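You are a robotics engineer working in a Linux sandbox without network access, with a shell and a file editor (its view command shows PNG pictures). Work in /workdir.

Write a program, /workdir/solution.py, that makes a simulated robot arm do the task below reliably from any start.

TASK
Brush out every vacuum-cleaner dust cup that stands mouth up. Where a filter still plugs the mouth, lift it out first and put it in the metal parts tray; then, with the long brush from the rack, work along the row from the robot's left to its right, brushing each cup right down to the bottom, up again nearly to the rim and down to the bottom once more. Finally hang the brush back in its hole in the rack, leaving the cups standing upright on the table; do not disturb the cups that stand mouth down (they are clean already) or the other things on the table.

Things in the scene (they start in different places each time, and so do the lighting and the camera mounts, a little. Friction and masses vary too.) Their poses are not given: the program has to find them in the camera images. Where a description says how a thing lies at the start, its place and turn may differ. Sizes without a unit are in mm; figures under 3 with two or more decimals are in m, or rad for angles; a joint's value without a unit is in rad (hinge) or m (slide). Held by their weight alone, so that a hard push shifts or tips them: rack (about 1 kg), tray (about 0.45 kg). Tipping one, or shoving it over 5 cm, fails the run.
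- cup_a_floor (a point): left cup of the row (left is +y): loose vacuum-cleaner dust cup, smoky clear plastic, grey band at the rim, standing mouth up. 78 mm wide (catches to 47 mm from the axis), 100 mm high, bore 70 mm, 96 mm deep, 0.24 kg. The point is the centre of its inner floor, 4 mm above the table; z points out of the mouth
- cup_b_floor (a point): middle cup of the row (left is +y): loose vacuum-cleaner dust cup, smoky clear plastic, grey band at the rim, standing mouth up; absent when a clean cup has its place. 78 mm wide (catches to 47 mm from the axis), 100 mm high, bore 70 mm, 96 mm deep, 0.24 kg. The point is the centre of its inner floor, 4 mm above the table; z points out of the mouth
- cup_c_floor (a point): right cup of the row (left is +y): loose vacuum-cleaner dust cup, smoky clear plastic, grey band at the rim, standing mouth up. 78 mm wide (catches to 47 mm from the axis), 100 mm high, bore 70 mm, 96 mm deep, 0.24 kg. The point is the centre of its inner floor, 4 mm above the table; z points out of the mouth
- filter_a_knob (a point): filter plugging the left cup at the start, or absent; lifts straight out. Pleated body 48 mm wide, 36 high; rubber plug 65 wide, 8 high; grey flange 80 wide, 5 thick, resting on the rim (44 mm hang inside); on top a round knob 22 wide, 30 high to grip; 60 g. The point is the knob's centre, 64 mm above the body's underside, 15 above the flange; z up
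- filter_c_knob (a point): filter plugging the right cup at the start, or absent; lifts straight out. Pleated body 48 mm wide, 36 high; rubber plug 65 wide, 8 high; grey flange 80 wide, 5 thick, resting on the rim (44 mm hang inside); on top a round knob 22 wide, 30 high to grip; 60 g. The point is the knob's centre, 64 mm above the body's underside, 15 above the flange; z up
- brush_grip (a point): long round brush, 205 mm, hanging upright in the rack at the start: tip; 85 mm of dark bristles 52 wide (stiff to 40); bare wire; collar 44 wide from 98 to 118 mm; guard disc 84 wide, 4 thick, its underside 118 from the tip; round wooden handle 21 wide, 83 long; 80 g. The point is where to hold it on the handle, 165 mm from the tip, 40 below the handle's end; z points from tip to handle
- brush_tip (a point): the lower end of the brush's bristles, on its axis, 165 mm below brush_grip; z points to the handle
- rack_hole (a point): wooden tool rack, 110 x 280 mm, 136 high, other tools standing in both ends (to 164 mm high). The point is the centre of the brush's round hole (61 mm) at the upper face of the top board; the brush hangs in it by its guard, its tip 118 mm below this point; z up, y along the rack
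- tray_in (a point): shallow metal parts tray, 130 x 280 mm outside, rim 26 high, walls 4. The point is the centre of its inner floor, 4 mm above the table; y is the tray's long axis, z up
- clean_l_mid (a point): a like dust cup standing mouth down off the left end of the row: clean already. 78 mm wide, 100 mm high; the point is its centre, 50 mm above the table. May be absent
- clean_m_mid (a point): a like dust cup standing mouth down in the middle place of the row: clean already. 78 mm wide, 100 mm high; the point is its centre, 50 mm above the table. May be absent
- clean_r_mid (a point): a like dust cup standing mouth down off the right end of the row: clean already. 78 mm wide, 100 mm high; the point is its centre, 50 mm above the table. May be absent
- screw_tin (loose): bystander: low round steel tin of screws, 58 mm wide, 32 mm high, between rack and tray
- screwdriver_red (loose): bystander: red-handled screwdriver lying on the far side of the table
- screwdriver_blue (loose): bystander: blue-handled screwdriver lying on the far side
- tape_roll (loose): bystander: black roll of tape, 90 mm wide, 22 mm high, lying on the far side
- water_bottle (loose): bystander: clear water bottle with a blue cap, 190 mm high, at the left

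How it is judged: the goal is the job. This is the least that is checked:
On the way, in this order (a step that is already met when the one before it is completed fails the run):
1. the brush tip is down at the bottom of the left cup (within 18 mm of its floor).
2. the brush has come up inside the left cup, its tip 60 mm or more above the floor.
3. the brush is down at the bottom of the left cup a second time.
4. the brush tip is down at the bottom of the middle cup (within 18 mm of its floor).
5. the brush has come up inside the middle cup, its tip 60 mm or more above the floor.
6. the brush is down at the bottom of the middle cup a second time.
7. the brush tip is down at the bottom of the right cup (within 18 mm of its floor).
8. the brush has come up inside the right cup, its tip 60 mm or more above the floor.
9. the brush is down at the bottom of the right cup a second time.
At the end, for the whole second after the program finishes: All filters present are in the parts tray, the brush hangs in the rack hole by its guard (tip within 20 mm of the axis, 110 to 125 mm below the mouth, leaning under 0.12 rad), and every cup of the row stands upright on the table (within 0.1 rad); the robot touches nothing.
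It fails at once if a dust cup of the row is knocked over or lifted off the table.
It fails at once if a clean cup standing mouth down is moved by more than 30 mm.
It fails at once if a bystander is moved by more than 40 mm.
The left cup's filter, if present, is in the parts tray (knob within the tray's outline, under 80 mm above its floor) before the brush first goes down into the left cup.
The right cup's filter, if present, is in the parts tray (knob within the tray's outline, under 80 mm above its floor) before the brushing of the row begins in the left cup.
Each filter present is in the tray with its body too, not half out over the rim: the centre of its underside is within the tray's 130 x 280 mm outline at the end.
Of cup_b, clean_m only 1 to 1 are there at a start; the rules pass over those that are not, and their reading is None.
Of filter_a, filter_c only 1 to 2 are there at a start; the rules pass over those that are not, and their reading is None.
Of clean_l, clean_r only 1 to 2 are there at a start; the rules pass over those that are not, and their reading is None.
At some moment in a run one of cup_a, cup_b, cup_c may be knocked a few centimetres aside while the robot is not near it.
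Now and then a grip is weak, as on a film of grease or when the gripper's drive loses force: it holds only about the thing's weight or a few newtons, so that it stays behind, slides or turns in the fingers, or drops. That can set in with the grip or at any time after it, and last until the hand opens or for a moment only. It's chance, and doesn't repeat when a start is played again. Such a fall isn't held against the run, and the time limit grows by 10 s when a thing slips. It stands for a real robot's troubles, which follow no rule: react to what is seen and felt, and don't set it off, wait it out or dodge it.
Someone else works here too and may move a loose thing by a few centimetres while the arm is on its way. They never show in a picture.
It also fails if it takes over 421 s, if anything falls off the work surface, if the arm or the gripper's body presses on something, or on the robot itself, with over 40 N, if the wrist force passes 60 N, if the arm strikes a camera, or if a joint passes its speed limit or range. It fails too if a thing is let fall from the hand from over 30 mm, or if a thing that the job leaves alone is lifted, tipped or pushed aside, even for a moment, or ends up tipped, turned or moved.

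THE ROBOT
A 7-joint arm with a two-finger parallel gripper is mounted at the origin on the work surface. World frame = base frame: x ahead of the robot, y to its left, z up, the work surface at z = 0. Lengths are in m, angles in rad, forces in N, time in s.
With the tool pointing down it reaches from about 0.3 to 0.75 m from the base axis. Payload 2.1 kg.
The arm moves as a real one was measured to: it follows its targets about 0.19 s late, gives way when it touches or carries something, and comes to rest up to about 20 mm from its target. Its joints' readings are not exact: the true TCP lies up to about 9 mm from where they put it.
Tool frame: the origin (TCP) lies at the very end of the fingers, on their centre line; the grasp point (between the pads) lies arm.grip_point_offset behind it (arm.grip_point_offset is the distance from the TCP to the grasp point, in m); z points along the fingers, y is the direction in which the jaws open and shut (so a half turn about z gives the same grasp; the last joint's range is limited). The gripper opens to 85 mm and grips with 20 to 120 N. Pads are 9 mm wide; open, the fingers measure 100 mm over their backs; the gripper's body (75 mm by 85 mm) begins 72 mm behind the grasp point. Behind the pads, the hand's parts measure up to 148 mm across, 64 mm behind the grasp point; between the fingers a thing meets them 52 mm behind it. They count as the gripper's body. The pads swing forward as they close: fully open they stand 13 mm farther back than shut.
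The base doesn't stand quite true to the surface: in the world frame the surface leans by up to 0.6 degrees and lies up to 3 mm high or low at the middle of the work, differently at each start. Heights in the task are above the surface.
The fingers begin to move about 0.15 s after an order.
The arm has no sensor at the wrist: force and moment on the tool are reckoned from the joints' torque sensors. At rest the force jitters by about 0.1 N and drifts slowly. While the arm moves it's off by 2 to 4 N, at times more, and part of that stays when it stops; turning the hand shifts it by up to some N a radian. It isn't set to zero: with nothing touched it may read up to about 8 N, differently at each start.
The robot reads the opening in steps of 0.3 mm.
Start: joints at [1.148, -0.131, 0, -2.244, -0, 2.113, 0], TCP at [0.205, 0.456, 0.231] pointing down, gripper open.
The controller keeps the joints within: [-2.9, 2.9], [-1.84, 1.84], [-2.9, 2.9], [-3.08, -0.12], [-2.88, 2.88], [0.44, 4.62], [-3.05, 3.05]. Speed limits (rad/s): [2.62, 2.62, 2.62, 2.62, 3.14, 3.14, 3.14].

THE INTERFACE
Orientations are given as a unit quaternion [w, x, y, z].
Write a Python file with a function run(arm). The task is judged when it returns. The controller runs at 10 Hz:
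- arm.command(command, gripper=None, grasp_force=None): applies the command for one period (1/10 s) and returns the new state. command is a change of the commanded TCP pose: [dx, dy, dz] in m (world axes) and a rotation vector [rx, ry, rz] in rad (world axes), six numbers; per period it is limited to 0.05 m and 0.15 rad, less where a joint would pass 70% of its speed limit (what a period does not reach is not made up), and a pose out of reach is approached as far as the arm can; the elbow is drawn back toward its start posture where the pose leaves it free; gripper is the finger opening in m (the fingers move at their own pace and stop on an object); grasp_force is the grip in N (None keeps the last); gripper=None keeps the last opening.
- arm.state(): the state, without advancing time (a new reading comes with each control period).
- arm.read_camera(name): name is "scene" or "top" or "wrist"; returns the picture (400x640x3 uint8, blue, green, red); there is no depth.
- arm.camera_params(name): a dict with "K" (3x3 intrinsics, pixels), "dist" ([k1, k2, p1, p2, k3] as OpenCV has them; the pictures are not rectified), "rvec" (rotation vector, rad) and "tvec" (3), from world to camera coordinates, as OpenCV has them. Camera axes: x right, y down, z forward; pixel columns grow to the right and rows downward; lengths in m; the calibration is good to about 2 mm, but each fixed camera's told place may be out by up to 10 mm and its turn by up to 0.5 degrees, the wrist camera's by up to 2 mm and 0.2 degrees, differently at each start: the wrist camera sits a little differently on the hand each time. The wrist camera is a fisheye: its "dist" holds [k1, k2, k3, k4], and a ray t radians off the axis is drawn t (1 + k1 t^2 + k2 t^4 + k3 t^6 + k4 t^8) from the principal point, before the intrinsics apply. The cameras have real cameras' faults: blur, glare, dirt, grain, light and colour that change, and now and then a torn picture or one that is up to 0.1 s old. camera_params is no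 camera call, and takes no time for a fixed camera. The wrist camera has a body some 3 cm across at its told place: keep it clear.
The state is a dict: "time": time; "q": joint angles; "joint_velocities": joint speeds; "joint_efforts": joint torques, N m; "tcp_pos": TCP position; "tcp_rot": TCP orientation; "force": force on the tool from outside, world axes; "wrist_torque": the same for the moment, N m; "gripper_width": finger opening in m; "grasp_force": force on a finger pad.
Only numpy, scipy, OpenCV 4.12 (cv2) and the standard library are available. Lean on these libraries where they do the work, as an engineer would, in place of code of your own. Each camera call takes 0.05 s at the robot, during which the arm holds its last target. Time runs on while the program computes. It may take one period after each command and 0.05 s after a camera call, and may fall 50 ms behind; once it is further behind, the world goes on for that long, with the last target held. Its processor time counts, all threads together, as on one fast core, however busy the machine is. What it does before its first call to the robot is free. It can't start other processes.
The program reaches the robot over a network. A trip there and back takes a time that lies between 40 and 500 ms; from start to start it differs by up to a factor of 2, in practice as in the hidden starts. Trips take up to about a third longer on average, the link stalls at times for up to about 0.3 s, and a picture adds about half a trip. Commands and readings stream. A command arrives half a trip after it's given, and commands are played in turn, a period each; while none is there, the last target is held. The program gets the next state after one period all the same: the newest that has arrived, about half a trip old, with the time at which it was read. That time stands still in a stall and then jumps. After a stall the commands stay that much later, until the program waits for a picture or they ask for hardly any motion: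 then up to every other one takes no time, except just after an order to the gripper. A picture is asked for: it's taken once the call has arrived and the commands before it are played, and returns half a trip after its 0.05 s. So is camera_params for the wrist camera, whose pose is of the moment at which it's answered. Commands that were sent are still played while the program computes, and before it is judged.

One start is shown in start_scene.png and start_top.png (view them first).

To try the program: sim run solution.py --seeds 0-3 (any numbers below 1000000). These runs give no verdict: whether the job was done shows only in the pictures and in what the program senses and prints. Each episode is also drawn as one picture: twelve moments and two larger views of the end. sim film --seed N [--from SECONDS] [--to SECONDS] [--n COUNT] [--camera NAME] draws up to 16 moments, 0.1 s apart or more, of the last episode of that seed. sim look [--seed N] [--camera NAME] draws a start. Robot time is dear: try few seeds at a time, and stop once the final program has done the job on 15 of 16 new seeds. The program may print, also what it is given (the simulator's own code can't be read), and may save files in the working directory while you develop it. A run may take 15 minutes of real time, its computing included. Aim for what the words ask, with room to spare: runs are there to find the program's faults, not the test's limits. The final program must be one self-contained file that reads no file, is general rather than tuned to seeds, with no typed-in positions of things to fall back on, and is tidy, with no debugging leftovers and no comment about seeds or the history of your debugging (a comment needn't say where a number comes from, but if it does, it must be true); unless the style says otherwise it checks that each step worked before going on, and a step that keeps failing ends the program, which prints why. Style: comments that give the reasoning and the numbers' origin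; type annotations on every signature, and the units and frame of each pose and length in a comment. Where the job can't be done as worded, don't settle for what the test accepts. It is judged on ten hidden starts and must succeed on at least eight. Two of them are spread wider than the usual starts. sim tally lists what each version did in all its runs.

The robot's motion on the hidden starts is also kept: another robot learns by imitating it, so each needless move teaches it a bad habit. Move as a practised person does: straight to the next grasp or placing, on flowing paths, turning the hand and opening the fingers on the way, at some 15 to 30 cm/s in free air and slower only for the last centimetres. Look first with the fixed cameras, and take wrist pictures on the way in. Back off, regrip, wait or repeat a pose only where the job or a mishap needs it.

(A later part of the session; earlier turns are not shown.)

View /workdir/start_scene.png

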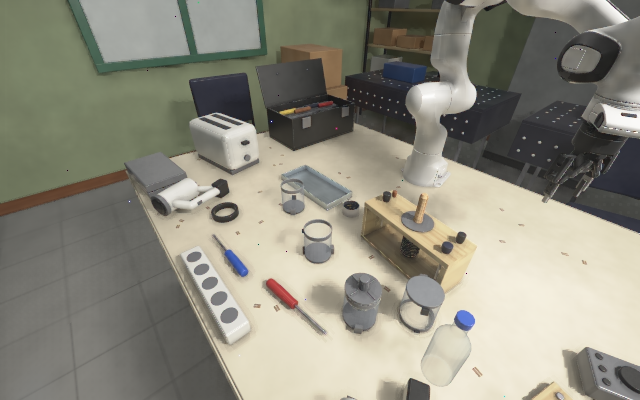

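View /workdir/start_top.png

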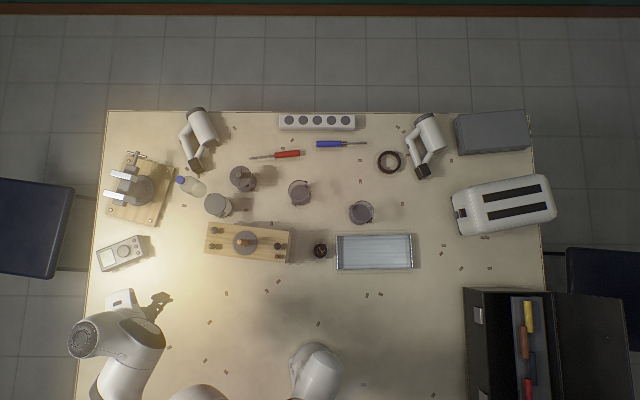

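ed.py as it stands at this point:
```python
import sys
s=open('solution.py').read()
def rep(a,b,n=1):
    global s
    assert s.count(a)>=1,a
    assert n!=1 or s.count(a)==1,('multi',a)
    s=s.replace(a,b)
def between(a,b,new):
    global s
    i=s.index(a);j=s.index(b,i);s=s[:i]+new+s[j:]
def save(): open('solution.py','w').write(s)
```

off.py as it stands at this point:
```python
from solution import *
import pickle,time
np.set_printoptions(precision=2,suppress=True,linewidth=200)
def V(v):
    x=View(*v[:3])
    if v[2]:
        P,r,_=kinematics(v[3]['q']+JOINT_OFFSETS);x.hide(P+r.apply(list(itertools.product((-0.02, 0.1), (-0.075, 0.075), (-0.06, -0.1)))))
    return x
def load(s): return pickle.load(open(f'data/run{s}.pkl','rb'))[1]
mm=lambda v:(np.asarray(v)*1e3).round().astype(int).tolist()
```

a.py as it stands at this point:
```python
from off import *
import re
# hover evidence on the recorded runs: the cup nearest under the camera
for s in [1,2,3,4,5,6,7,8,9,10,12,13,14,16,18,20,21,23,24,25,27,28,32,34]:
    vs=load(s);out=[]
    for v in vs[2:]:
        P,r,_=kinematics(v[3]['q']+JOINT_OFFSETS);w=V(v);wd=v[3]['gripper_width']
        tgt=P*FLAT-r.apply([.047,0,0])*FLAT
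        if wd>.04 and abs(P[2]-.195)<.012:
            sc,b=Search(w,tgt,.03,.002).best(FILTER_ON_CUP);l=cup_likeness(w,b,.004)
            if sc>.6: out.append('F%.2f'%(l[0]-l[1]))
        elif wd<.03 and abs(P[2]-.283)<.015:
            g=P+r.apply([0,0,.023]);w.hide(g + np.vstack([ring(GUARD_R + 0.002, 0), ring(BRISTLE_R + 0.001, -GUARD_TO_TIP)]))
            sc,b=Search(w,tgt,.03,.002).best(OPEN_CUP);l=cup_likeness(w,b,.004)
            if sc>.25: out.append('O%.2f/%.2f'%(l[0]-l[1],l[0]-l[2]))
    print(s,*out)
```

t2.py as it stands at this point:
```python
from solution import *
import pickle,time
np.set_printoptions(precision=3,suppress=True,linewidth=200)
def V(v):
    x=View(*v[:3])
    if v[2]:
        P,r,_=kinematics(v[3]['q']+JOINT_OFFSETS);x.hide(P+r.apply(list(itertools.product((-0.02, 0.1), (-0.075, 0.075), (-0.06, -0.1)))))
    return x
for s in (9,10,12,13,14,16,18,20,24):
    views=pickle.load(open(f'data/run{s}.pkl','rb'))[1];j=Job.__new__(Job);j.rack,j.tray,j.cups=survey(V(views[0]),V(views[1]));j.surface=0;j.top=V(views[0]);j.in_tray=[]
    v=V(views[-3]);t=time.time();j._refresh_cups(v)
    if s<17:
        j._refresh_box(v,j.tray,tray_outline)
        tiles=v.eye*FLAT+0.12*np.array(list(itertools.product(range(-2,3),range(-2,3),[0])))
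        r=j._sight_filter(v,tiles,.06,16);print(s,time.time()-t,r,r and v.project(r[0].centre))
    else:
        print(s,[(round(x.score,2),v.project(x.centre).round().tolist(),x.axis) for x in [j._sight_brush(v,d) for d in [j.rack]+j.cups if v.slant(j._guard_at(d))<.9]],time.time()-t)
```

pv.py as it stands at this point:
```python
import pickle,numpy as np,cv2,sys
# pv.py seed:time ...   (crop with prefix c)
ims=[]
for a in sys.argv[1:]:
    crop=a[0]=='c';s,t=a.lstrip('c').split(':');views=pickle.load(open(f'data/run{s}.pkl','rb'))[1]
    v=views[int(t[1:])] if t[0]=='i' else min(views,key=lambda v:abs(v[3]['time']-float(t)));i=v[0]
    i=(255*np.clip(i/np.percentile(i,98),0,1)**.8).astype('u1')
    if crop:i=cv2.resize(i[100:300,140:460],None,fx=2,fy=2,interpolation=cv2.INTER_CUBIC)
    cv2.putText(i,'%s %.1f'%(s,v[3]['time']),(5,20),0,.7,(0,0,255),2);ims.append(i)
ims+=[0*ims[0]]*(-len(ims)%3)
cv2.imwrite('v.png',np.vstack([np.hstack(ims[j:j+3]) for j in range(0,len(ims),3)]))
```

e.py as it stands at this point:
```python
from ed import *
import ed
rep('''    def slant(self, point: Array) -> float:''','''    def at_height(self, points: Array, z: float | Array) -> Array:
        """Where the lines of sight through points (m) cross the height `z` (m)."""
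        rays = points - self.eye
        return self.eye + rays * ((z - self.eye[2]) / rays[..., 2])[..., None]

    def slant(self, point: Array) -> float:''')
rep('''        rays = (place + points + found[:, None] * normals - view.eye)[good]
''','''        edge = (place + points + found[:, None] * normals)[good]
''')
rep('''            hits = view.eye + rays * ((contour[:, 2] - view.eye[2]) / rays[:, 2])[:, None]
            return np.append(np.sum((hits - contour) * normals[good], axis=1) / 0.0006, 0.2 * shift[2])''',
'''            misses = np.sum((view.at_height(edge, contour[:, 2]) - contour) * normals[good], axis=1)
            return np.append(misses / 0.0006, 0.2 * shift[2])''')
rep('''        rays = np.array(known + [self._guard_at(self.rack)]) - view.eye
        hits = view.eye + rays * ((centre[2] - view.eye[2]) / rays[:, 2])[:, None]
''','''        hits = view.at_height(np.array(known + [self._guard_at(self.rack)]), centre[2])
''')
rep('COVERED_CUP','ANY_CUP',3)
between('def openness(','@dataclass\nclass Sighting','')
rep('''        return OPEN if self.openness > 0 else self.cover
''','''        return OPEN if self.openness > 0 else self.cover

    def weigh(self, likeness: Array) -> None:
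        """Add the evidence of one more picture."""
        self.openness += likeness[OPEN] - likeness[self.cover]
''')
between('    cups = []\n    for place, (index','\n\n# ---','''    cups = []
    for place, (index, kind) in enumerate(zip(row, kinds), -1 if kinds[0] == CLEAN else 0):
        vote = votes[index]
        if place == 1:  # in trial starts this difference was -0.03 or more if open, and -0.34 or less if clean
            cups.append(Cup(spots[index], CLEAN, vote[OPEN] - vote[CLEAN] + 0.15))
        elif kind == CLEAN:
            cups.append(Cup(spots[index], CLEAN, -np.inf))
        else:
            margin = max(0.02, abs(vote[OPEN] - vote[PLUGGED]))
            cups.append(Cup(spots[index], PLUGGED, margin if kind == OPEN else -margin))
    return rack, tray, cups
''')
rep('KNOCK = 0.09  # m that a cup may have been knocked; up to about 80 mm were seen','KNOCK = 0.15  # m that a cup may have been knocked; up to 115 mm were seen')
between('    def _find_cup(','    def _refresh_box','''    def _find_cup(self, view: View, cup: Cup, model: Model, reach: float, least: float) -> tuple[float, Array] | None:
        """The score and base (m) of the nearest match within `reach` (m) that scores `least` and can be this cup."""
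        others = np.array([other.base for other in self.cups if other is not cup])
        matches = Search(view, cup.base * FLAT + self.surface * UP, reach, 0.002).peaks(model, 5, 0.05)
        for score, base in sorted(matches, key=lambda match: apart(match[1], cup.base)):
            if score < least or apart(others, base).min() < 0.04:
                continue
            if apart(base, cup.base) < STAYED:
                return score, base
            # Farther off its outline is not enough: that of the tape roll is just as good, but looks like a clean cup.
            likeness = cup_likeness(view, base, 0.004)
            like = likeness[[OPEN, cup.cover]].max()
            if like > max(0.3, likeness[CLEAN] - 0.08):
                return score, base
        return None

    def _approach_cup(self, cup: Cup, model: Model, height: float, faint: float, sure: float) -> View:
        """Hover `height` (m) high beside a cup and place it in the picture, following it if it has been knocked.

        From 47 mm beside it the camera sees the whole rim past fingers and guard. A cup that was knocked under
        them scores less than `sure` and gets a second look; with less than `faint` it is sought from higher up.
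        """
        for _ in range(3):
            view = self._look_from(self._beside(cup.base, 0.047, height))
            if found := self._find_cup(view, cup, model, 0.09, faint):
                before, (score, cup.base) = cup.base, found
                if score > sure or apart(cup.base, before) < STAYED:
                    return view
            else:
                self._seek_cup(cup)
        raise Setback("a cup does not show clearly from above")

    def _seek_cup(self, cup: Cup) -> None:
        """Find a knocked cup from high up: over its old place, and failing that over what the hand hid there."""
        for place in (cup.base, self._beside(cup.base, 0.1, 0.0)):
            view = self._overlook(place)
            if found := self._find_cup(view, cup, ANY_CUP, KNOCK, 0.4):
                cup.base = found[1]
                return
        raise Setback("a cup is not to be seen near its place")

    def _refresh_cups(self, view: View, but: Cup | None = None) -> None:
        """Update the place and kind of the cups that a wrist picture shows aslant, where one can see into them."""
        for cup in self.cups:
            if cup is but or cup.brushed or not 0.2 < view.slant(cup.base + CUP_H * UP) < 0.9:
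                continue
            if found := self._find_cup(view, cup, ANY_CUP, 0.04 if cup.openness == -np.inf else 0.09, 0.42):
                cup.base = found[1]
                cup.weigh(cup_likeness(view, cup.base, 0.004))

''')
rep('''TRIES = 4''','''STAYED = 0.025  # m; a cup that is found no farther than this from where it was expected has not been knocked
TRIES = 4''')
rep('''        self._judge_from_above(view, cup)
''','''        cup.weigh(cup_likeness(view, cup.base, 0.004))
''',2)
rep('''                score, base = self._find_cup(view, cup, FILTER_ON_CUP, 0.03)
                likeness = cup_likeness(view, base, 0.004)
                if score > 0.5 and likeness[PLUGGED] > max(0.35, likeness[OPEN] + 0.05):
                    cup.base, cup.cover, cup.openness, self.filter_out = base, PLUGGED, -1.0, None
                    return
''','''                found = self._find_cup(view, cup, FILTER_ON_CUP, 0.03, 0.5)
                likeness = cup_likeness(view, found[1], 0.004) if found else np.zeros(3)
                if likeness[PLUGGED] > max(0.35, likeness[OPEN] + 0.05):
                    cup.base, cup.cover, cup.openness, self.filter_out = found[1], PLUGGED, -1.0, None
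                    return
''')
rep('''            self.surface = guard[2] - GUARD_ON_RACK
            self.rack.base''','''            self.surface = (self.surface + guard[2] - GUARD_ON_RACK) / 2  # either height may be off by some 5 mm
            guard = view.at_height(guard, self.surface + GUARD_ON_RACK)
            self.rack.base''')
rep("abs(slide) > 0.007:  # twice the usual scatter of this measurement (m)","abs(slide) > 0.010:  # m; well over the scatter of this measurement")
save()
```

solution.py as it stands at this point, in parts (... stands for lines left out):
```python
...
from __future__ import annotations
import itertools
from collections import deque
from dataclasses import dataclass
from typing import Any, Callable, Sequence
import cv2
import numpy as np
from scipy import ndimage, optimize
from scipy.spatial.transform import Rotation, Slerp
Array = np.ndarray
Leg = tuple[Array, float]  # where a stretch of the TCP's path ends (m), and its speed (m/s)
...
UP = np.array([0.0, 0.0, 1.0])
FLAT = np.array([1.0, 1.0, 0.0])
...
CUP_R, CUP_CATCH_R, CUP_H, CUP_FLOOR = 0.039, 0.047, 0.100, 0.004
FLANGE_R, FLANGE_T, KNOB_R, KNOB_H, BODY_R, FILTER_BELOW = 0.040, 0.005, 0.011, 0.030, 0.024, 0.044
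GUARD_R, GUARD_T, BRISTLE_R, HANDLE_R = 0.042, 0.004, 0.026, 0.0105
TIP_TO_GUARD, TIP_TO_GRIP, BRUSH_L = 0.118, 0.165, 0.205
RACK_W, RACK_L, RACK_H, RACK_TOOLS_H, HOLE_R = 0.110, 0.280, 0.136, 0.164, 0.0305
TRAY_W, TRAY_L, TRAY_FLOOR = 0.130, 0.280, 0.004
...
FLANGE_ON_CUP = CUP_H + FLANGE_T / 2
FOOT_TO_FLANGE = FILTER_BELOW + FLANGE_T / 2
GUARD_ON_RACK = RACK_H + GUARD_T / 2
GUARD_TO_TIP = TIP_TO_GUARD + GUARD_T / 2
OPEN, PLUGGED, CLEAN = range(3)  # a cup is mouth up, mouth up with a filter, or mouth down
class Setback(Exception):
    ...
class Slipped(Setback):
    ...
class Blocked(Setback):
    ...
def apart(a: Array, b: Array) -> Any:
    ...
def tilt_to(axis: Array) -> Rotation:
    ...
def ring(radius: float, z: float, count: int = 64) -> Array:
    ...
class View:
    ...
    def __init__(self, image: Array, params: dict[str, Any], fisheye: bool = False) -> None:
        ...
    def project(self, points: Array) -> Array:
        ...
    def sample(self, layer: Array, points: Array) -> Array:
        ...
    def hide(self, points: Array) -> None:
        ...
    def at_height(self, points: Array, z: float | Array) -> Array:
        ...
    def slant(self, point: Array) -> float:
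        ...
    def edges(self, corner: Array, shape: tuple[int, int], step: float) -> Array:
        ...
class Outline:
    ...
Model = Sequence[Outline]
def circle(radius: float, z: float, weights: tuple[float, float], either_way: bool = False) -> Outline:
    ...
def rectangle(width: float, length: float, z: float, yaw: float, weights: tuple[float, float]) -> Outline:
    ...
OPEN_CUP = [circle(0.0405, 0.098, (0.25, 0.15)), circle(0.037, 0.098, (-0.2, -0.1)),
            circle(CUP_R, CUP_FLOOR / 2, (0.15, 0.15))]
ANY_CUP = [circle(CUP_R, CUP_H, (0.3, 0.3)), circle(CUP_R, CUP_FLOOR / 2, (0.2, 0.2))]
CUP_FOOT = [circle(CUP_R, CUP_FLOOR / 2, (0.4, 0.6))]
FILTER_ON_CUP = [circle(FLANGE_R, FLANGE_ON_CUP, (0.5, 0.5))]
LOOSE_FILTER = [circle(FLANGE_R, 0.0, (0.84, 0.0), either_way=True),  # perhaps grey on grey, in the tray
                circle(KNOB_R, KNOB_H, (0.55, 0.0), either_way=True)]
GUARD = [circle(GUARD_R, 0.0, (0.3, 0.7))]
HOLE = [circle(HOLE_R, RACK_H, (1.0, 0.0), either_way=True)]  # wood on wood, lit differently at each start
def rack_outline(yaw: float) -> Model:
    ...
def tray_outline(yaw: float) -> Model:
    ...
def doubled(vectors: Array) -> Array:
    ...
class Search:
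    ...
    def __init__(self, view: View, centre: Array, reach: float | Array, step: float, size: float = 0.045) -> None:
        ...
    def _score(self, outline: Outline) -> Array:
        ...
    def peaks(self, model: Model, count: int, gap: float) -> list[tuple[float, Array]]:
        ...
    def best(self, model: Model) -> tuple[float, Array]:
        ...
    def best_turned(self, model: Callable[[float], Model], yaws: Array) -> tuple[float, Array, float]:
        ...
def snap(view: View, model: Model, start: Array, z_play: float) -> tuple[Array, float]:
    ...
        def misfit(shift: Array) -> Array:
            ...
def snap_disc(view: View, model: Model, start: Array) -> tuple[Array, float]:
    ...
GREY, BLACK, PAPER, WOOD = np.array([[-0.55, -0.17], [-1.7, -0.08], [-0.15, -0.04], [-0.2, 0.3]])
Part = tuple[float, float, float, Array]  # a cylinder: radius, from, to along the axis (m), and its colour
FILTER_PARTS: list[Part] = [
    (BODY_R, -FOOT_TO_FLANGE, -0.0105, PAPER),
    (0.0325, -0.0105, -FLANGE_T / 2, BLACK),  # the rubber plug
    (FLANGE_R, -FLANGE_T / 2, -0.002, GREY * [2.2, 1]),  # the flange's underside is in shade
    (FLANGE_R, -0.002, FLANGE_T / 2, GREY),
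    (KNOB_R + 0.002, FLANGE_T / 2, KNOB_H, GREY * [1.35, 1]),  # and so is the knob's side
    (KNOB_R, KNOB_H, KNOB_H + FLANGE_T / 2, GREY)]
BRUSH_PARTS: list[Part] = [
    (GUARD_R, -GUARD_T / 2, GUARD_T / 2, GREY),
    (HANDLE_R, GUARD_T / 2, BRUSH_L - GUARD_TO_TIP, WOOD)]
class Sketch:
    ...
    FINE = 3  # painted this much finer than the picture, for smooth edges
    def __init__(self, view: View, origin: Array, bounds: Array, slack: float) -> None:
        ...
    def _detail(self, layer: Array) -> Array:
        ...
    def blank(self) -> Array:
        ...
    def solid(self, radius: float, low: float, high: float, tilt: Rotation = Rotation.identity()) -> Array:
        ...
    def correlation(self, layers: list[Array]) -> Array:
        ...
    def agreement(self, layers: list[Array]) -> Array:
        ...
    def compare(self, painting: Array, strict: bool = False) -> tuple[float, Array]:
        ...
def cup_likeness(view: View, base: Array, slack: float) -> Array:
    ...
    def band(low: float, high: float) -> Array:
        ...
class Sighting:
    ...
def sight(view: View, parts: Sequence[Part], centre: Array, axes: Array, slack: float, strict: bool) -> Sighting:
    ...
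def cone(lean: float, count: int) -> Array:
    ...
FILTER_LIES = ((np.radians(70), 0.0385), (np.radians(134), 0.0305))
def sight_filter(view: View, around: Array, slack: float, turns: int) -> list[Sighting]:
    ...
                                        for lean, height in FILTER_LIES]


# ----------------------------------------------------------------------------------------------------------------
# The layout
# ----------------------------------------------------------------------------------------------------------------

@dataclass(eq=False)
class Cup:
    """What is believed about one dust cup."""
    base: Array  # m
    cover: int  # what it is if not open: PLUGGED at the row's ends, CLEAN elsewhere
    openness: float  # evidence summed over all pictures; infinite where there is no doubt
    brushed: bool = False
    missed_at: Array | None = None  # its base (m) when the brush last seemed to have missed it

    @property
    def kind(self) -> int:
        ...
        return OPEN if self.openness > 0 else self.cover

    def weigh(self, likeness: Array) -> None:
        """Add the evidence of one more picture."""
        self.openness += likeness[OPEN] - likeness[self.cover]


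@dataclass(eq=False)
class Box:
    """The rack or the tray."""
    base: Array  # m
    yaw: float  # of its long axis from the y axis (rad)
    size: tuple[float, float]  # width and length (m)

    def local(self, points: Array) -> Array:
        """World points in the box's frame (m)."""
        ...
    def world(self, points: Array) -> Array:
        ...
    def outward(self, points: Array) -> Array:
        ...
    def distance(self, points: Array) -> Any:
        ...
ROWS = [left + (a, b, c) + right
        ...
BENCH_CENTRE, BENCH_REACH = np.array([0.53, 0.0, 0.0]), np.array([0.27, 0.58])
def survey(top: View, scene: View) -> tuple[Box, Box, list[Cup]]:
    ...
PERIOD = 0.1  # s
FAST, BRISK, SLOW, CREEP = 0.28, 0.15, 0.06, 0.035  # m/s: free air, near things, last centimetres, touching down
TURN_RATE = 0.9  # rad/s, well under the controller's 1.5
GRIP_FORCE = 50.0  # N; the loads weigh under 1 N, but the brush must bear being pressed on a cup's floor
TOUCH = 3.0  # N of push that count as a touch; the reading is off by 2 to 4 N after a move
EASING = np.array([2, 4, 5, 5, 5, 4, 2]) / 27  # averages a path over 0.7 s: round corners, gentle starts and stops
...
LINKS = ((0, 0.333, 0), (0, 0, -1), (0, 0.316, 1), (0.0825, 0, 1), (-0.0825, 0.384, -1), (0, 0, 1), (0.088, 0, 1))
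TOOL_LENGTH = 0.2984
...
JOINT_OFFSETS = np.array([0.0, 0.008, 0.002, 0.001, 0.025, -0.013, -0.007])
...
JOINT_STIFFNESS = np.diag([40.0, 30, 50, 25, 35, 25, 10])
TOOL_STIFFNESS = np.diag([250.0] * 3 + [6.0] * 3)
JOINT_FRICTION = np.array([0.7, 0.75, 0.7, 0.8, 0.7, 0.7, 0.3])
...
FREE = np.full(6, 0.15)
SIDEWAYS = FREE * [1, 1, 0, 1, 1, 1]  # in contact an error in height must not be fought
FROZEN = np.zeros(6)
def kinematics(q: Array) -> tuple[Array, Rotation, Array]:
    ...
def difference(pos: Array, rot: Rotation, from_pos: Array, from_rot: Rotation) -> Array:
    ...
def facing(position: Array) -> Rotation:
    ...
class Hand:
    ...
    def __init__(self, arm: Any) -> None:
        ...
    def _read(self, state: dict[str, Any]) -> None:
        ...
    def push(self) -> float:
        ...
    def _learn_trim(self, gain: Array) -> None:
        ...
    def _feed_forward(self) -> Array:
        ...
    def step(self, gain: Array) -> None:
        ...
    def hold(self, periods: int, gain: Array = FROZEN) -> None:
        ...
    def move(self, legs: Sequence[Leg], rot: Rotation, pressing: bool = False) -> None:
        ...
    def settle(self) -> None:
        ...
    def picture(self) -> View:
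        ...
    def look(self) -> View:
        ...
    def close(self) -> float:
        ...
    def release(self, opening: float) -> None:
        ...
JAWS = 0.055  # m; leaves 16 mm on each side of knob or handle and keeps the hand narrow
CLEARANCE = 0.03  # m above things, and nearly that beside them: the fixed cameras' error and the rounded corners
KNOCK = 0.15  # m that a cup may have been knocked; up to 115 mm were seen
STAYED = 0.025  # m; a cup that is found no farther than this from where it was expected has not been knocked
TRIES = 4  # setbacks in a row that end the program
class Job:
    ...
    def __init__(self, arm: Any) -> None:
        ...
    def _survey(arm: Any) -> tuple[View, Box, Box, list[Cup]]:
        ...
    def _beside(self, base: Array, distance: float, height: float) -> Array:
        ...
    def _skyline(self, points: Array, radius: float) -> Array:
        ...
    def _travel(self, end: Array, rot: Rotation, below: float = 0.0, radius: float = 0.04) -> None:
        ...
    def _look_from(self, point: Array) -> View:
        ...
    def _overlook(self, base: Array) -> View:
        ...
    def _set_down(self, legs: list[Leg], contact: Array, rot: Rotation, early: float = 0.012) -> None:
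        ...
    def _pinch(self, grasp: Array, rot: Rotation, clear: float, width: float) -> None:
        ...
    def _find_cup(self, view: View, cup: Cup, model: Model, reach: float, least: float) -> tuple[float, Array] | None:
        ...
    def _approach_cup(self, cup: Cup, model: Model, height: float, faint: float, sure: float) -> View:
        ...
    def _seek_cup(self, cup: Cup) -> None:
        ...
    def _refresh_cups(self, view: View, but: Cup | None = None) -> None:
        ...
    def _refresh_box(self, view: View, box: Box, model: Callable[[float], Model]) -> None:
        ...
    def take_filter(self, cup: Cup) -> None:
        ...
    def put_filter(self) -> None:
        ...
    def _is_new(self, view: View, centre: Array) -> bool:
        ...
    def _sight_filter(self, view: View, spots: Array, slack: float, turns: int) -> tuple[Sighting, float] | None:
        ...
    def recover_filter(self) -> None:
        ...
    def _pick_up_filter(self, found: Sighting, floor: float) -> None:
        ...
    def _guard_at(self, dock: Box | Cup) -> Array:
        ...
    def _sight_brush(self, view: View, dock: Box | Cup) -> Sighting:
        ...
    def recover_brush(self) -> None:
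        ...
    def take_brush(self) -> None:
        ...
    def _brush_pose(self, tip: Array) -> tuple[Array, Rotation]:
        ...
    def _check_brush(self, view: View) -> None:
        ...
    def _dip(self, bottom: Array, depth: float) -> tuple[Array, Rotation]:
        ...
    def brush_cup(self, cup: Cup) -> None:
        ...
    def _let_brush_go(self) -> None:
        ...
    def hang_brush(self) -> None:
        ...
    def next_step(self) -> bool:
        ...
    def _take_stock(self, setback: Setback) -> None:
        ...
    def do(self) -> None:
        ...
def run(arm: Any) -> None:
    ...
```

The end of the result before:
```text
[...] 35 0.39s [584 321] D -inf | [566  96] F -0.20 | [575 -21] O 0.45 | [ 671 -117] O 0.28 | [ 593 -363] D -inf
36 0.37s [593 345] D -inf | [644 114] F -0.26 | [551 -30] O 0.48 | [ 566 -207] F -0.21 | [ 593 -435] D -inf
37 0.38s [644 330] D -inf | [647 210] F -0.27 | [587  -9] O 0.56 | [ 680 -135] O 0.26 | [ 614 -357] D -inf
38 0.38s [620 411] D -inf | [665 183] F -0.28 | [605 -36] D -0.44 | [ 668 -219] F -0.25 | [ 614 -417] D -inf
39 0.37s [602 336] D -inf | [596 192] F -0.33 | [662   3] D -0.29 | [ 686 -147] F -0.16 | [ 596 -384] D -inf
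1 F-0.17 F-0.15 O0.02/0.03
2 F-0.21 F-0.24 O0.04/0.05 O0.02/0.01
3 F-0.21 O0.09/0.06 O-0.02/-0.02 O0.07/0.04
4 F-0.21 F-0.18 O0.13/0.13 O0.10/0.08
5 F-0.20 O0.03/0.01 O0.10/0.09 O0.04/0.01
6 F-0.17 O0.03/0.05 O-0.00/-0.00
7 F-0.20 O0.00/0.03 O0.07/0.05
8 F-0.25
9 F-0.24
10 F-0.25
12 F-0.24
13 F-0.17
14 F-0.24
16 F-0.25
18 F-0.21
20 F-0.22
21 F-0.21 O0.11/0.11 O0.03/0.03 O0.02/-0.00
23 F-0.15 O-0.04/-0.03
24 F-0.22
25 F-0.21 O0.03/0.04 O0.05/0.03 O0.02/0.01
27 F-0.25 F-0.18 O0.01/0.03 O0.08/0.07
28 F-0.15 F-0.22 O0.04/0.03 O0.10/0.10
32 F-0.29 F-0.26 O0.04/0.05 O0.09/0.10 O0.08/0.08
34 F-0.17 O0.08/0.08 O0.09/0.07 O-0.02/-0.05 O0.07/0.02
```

```bash
cd /workdir && cat > e.py <<'P'
from ed import *
rep('''            like = likeness[[OPEN, cup.cover]].max()
            if like > max(0.3, likeness[CLEAN] - 0.08):''','''            if likeness[cup.kind] > max(0.32, likeness[CLEAN] - 0.07):''')
rep('''        cup.weigh(cup_likeness(view, cup.base, 0.004))
        if cup.kind''','''        cup.weigh(view, FROM_ABOVE)
        if cup.kind''',2)
rep('''cup.weigh(cup_likeness(view, cup.base, 0.004))''','cup.weigh(view)')
between('    def weigh(','\n\n@dataclass(eq=False)\nclass Box','''    def weigh(self, view: View, bias: float = 0.0) -> None:
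        """Add the evidence of one more picture, with a `bias` toward open."""
        if (likeness := cup_likeness(view, self.base, 0.004)).any():
            self.openness += likeness[OPEN] - likeness[self.cover] + bias
''')
rep('TRIES = 4','''FROM_ABOVE = 0.08  # seen straight from above, open cups gave evidence of about 0 in trials and filters under -0.15
TRIES = 4''')
save()
P
python3 e.py
cat > a.py <<'P'
from off import *
vs=load(8);j=Job.__new__(Job);j.rack,j.tray,j.cups=survey(V(vs[0]),V(vs[1]));j.surface=0
c=j.cups[3]
print(j._find_cup(V(vs[4]),c,FILTER_ON_CUP,.09,.45),j._find_cup(V(vs[5]),c,ANY_CUP,KNOCK,.4))
for s in (27,28,32,34,3):
  vs=load(s);j.rack,j.tray,j.cups=survey(V(vs[0]),V(vs[1]))
  for v in vs[2:8]:
    j._refresh_cups(V(v));print(s,round(v[3]['time']),*['%s%s%.2f'%('OFD'[c.kind],mm(c.base[:2]),c.openness) for c in j.cups])
P
python3 a.py; python3 t2.py; python3 pv.py 14:i-3 9:i-3 16:i-3
```

View /workdir/v.png

```text
None (0.6907045245170593, array([ 0.65, -0.07,  0.  ]))
27 5 D[632, 348]-inf F[689, 213]-0.23 O[616, 91]0.21 F[674, -90]-0.19
27 11 D[632, 348]-inf F[675, 223]-0.10 O[618, 95]0.26 F[674, -90]-0.19
27 16 D[632, 348]-inf F[675, 223]-0.10 O[618, 95]0.26 F[674, -90]-0.19
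27 22 D[632, 348]-inf F[675, 223]-0.10 O[616, 93]0.34 F[674, -90]-0.19
27 27 D[632, 348]-inf F[675, 223]-0.10 O[616, 93]0.34 F[674, -90]-0.19
27 35 D[632, 348]-inf F[675, 223]-0.10 O[616, 89]0.41 F[674, -90]-0.19
28 5 D[575, 393]-inf F[677, 129]-0.27 O[646, -20]0.44 F[530, -228]-0.22 D[617, -342]-inf
28 13 D[575, 393]-inf F[677, 129]-0.27 O[646, -20]0.44 F[530, -228]-0.22 D[617, -342]-inf
28 17 D[575, 393]-inf F[677, 129]-0.27 O[646, -20]0.44 F[530, -228]-0.22 D[619, -350]-inf
28 24 D[575, 393]-inf F[677, 129]-0.27 O[646, -20]0.44 F[530, -228]-0.22 D[619, -350]-inf
28 30 D[575, 393]-inf F[675, 117]-0.23 O[646, -20]0.53 F[530, -228]-0.22 D[619, -350]-inf
28 36 D[575, 393]-inf F[675, 117]-0.23 O[614, -50]0.65 F[530, -228]-0.22 D[619, -350]-inf
32 5 F[680, 225]-0.27 O[651, 86]0.67 F[680, -135]-0.25 D[587, -372]-inf
32 13 F[680, 225]-0.27 O[651, 86]0.67 F[680, -135]-0.25 D[587, -372]-inf
32 19 F[680, 225]-0.27 O[651, 86]0.67 F[680, -135]-0.25 D[587, -372]-inf
32 26 F[680, 225]-0.27 O[651, 88]0.79 F[680, -135]-0.25 D[587, -372]-inf
32 32 F[680, 225]-0.27 O[651, 88]0.79 F[680, -135]-0.25 D[589, -390]-inf
32 39 F[680, 225]-0.27 O[651, 86]0.89 F[680, -135]-0.25 D[589, -390]-inf
34 5 D[509, 384]-inf F[656, 276]-0.22 O[689, 3]0.54 O[530, -228]0.14 D[563, -372]-inf
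34 12 D[509, 384]-inf F[656, 276]-0.22 O[689, 3]0.54 O[530, -228]0.14 D[563, -372]-inf
34 18 D[509, 384]-inf F[654, 286]-0.14 O[685, 17]0.61 O[530, -228]0.14 D[563, -372]-inf
34 24 D[509, 384]-inf F[654, 286]-0.14 O[685, 17]0.72 O[530, -228]0.14 D[563, -372]-inf
34 28 D[509, 384]-inf F[654, 286]-0.14 O[685, 17]0.72 O[530, -228]0.14 D[563, -372]-inf
34 31 D[509, 384]-inf F[654, 286]-0.14 O[687, 17]0.81 O[530, -228]0.14 D[563, -372]-inf
3 6 D[650, 330]-inf F[671, 213]-0.19 O[695, 101]0.46 O[683, -222]0.16 D[722, -504]-inf
3 12 D[650, 330]-inf F[671, 213]-0.19 O[695, 101]0.46 O[683, -222]0.16 D[722, -504]-inf
3 19 D[650, 330]-inf F[671, 213]-0.19 O[695, 101]0.46 O[683, -222]0.16 D[722, -504]-inf
3 27 D[650, 330]-inf F[671, 213]-0.19 O[693, 103]0.55 O[683, -222]0.16 D[722, -504]-inf
3 31 D[650, 330]-inf F[663, 223]-0.19 O[695, 99]0.63 O[683, -222]0.16 D[722, -504]-inf
3 37 D[650, 330]-inf F[663, 223]-0.19 O[695, 99]0.63 O[657, -140]0.24 D[722, -504]-inf
9 2.162583351135254 (Sighting(score=0.5910038948059082, centre=array([0.559, 0.268, 0.046]), axis=array([0., 0., 1.])), 0.0) [282.889 117.978]
10 2.481861114501953 (Sighting(score=0.780630886554718, centre=array([0.683, 0.06 , 0.038]), axis=array([0.94 , 0.   , 0.342])), 0.0) [267.924 203.527]
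12 2.4901700019836426 (Sighting(score=0.7414765954017639, centre=array([0.337, 0.3  , 0.03 ]), axis=array([-0.   , -0.719, -0.695])), 0.0) [342.466 195.482]
13 2.2776119709014893 (Sighting(score=0.8713499307632446, centre=array([ 0.489, -0.299,  0.03 ]), axis=array([ 0.665,  0.275, -0.695])), 0.0) [286.785  71.928]
14 2.1866185665130615 (Sighting(score=0.6087669134140015, centre=array([0.357, 0.362, 0.038]), axis=array([0.   , 0.94 , 0.342])), 0.0) [295.711 202.607]
16 2.485126256942749 (Sighting(score=0.7080872058868408, centre=array([0.522, 0.297, 0.046]), axis=array([0., 0., 1.])), 0.0) [320.713 138.967]
18 [(0.0, [346.0, -7.0], array([0., 0., 1.])), (0.39, [325.0, 116.0], array([ 0.376, -0.101,  0.921])), (0.33, [217.0, 68.0], array([-0.337, -0.195,  0.921])), (0.0, [248.0, -4.0], array([0., 0., 1.]))] 0.5950765609741211
20 [(0.32, [264.0, 161.0], array([-0.08 ,  0.   ,  0.997])), (0.73, [327.0, 117.0], array([ 0.182, -0.153,  0.971])), (0.37, [361.0, -15.0], array([0.222, 0.222, 0.949]))] 0.7108712196350098
24 [(0.0, [250.0, 285.0], array([0., 0., 1.])), (0.26, [280.0, 140.0], array([0.101, 0.376, 0.921])), (0.41, [325.0, 86.0], array([-0.041,  0.234,  0.971])), (0.0, [361.0, -16.0], array([0., 0., 1.]))] 0.6404283046722412
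```

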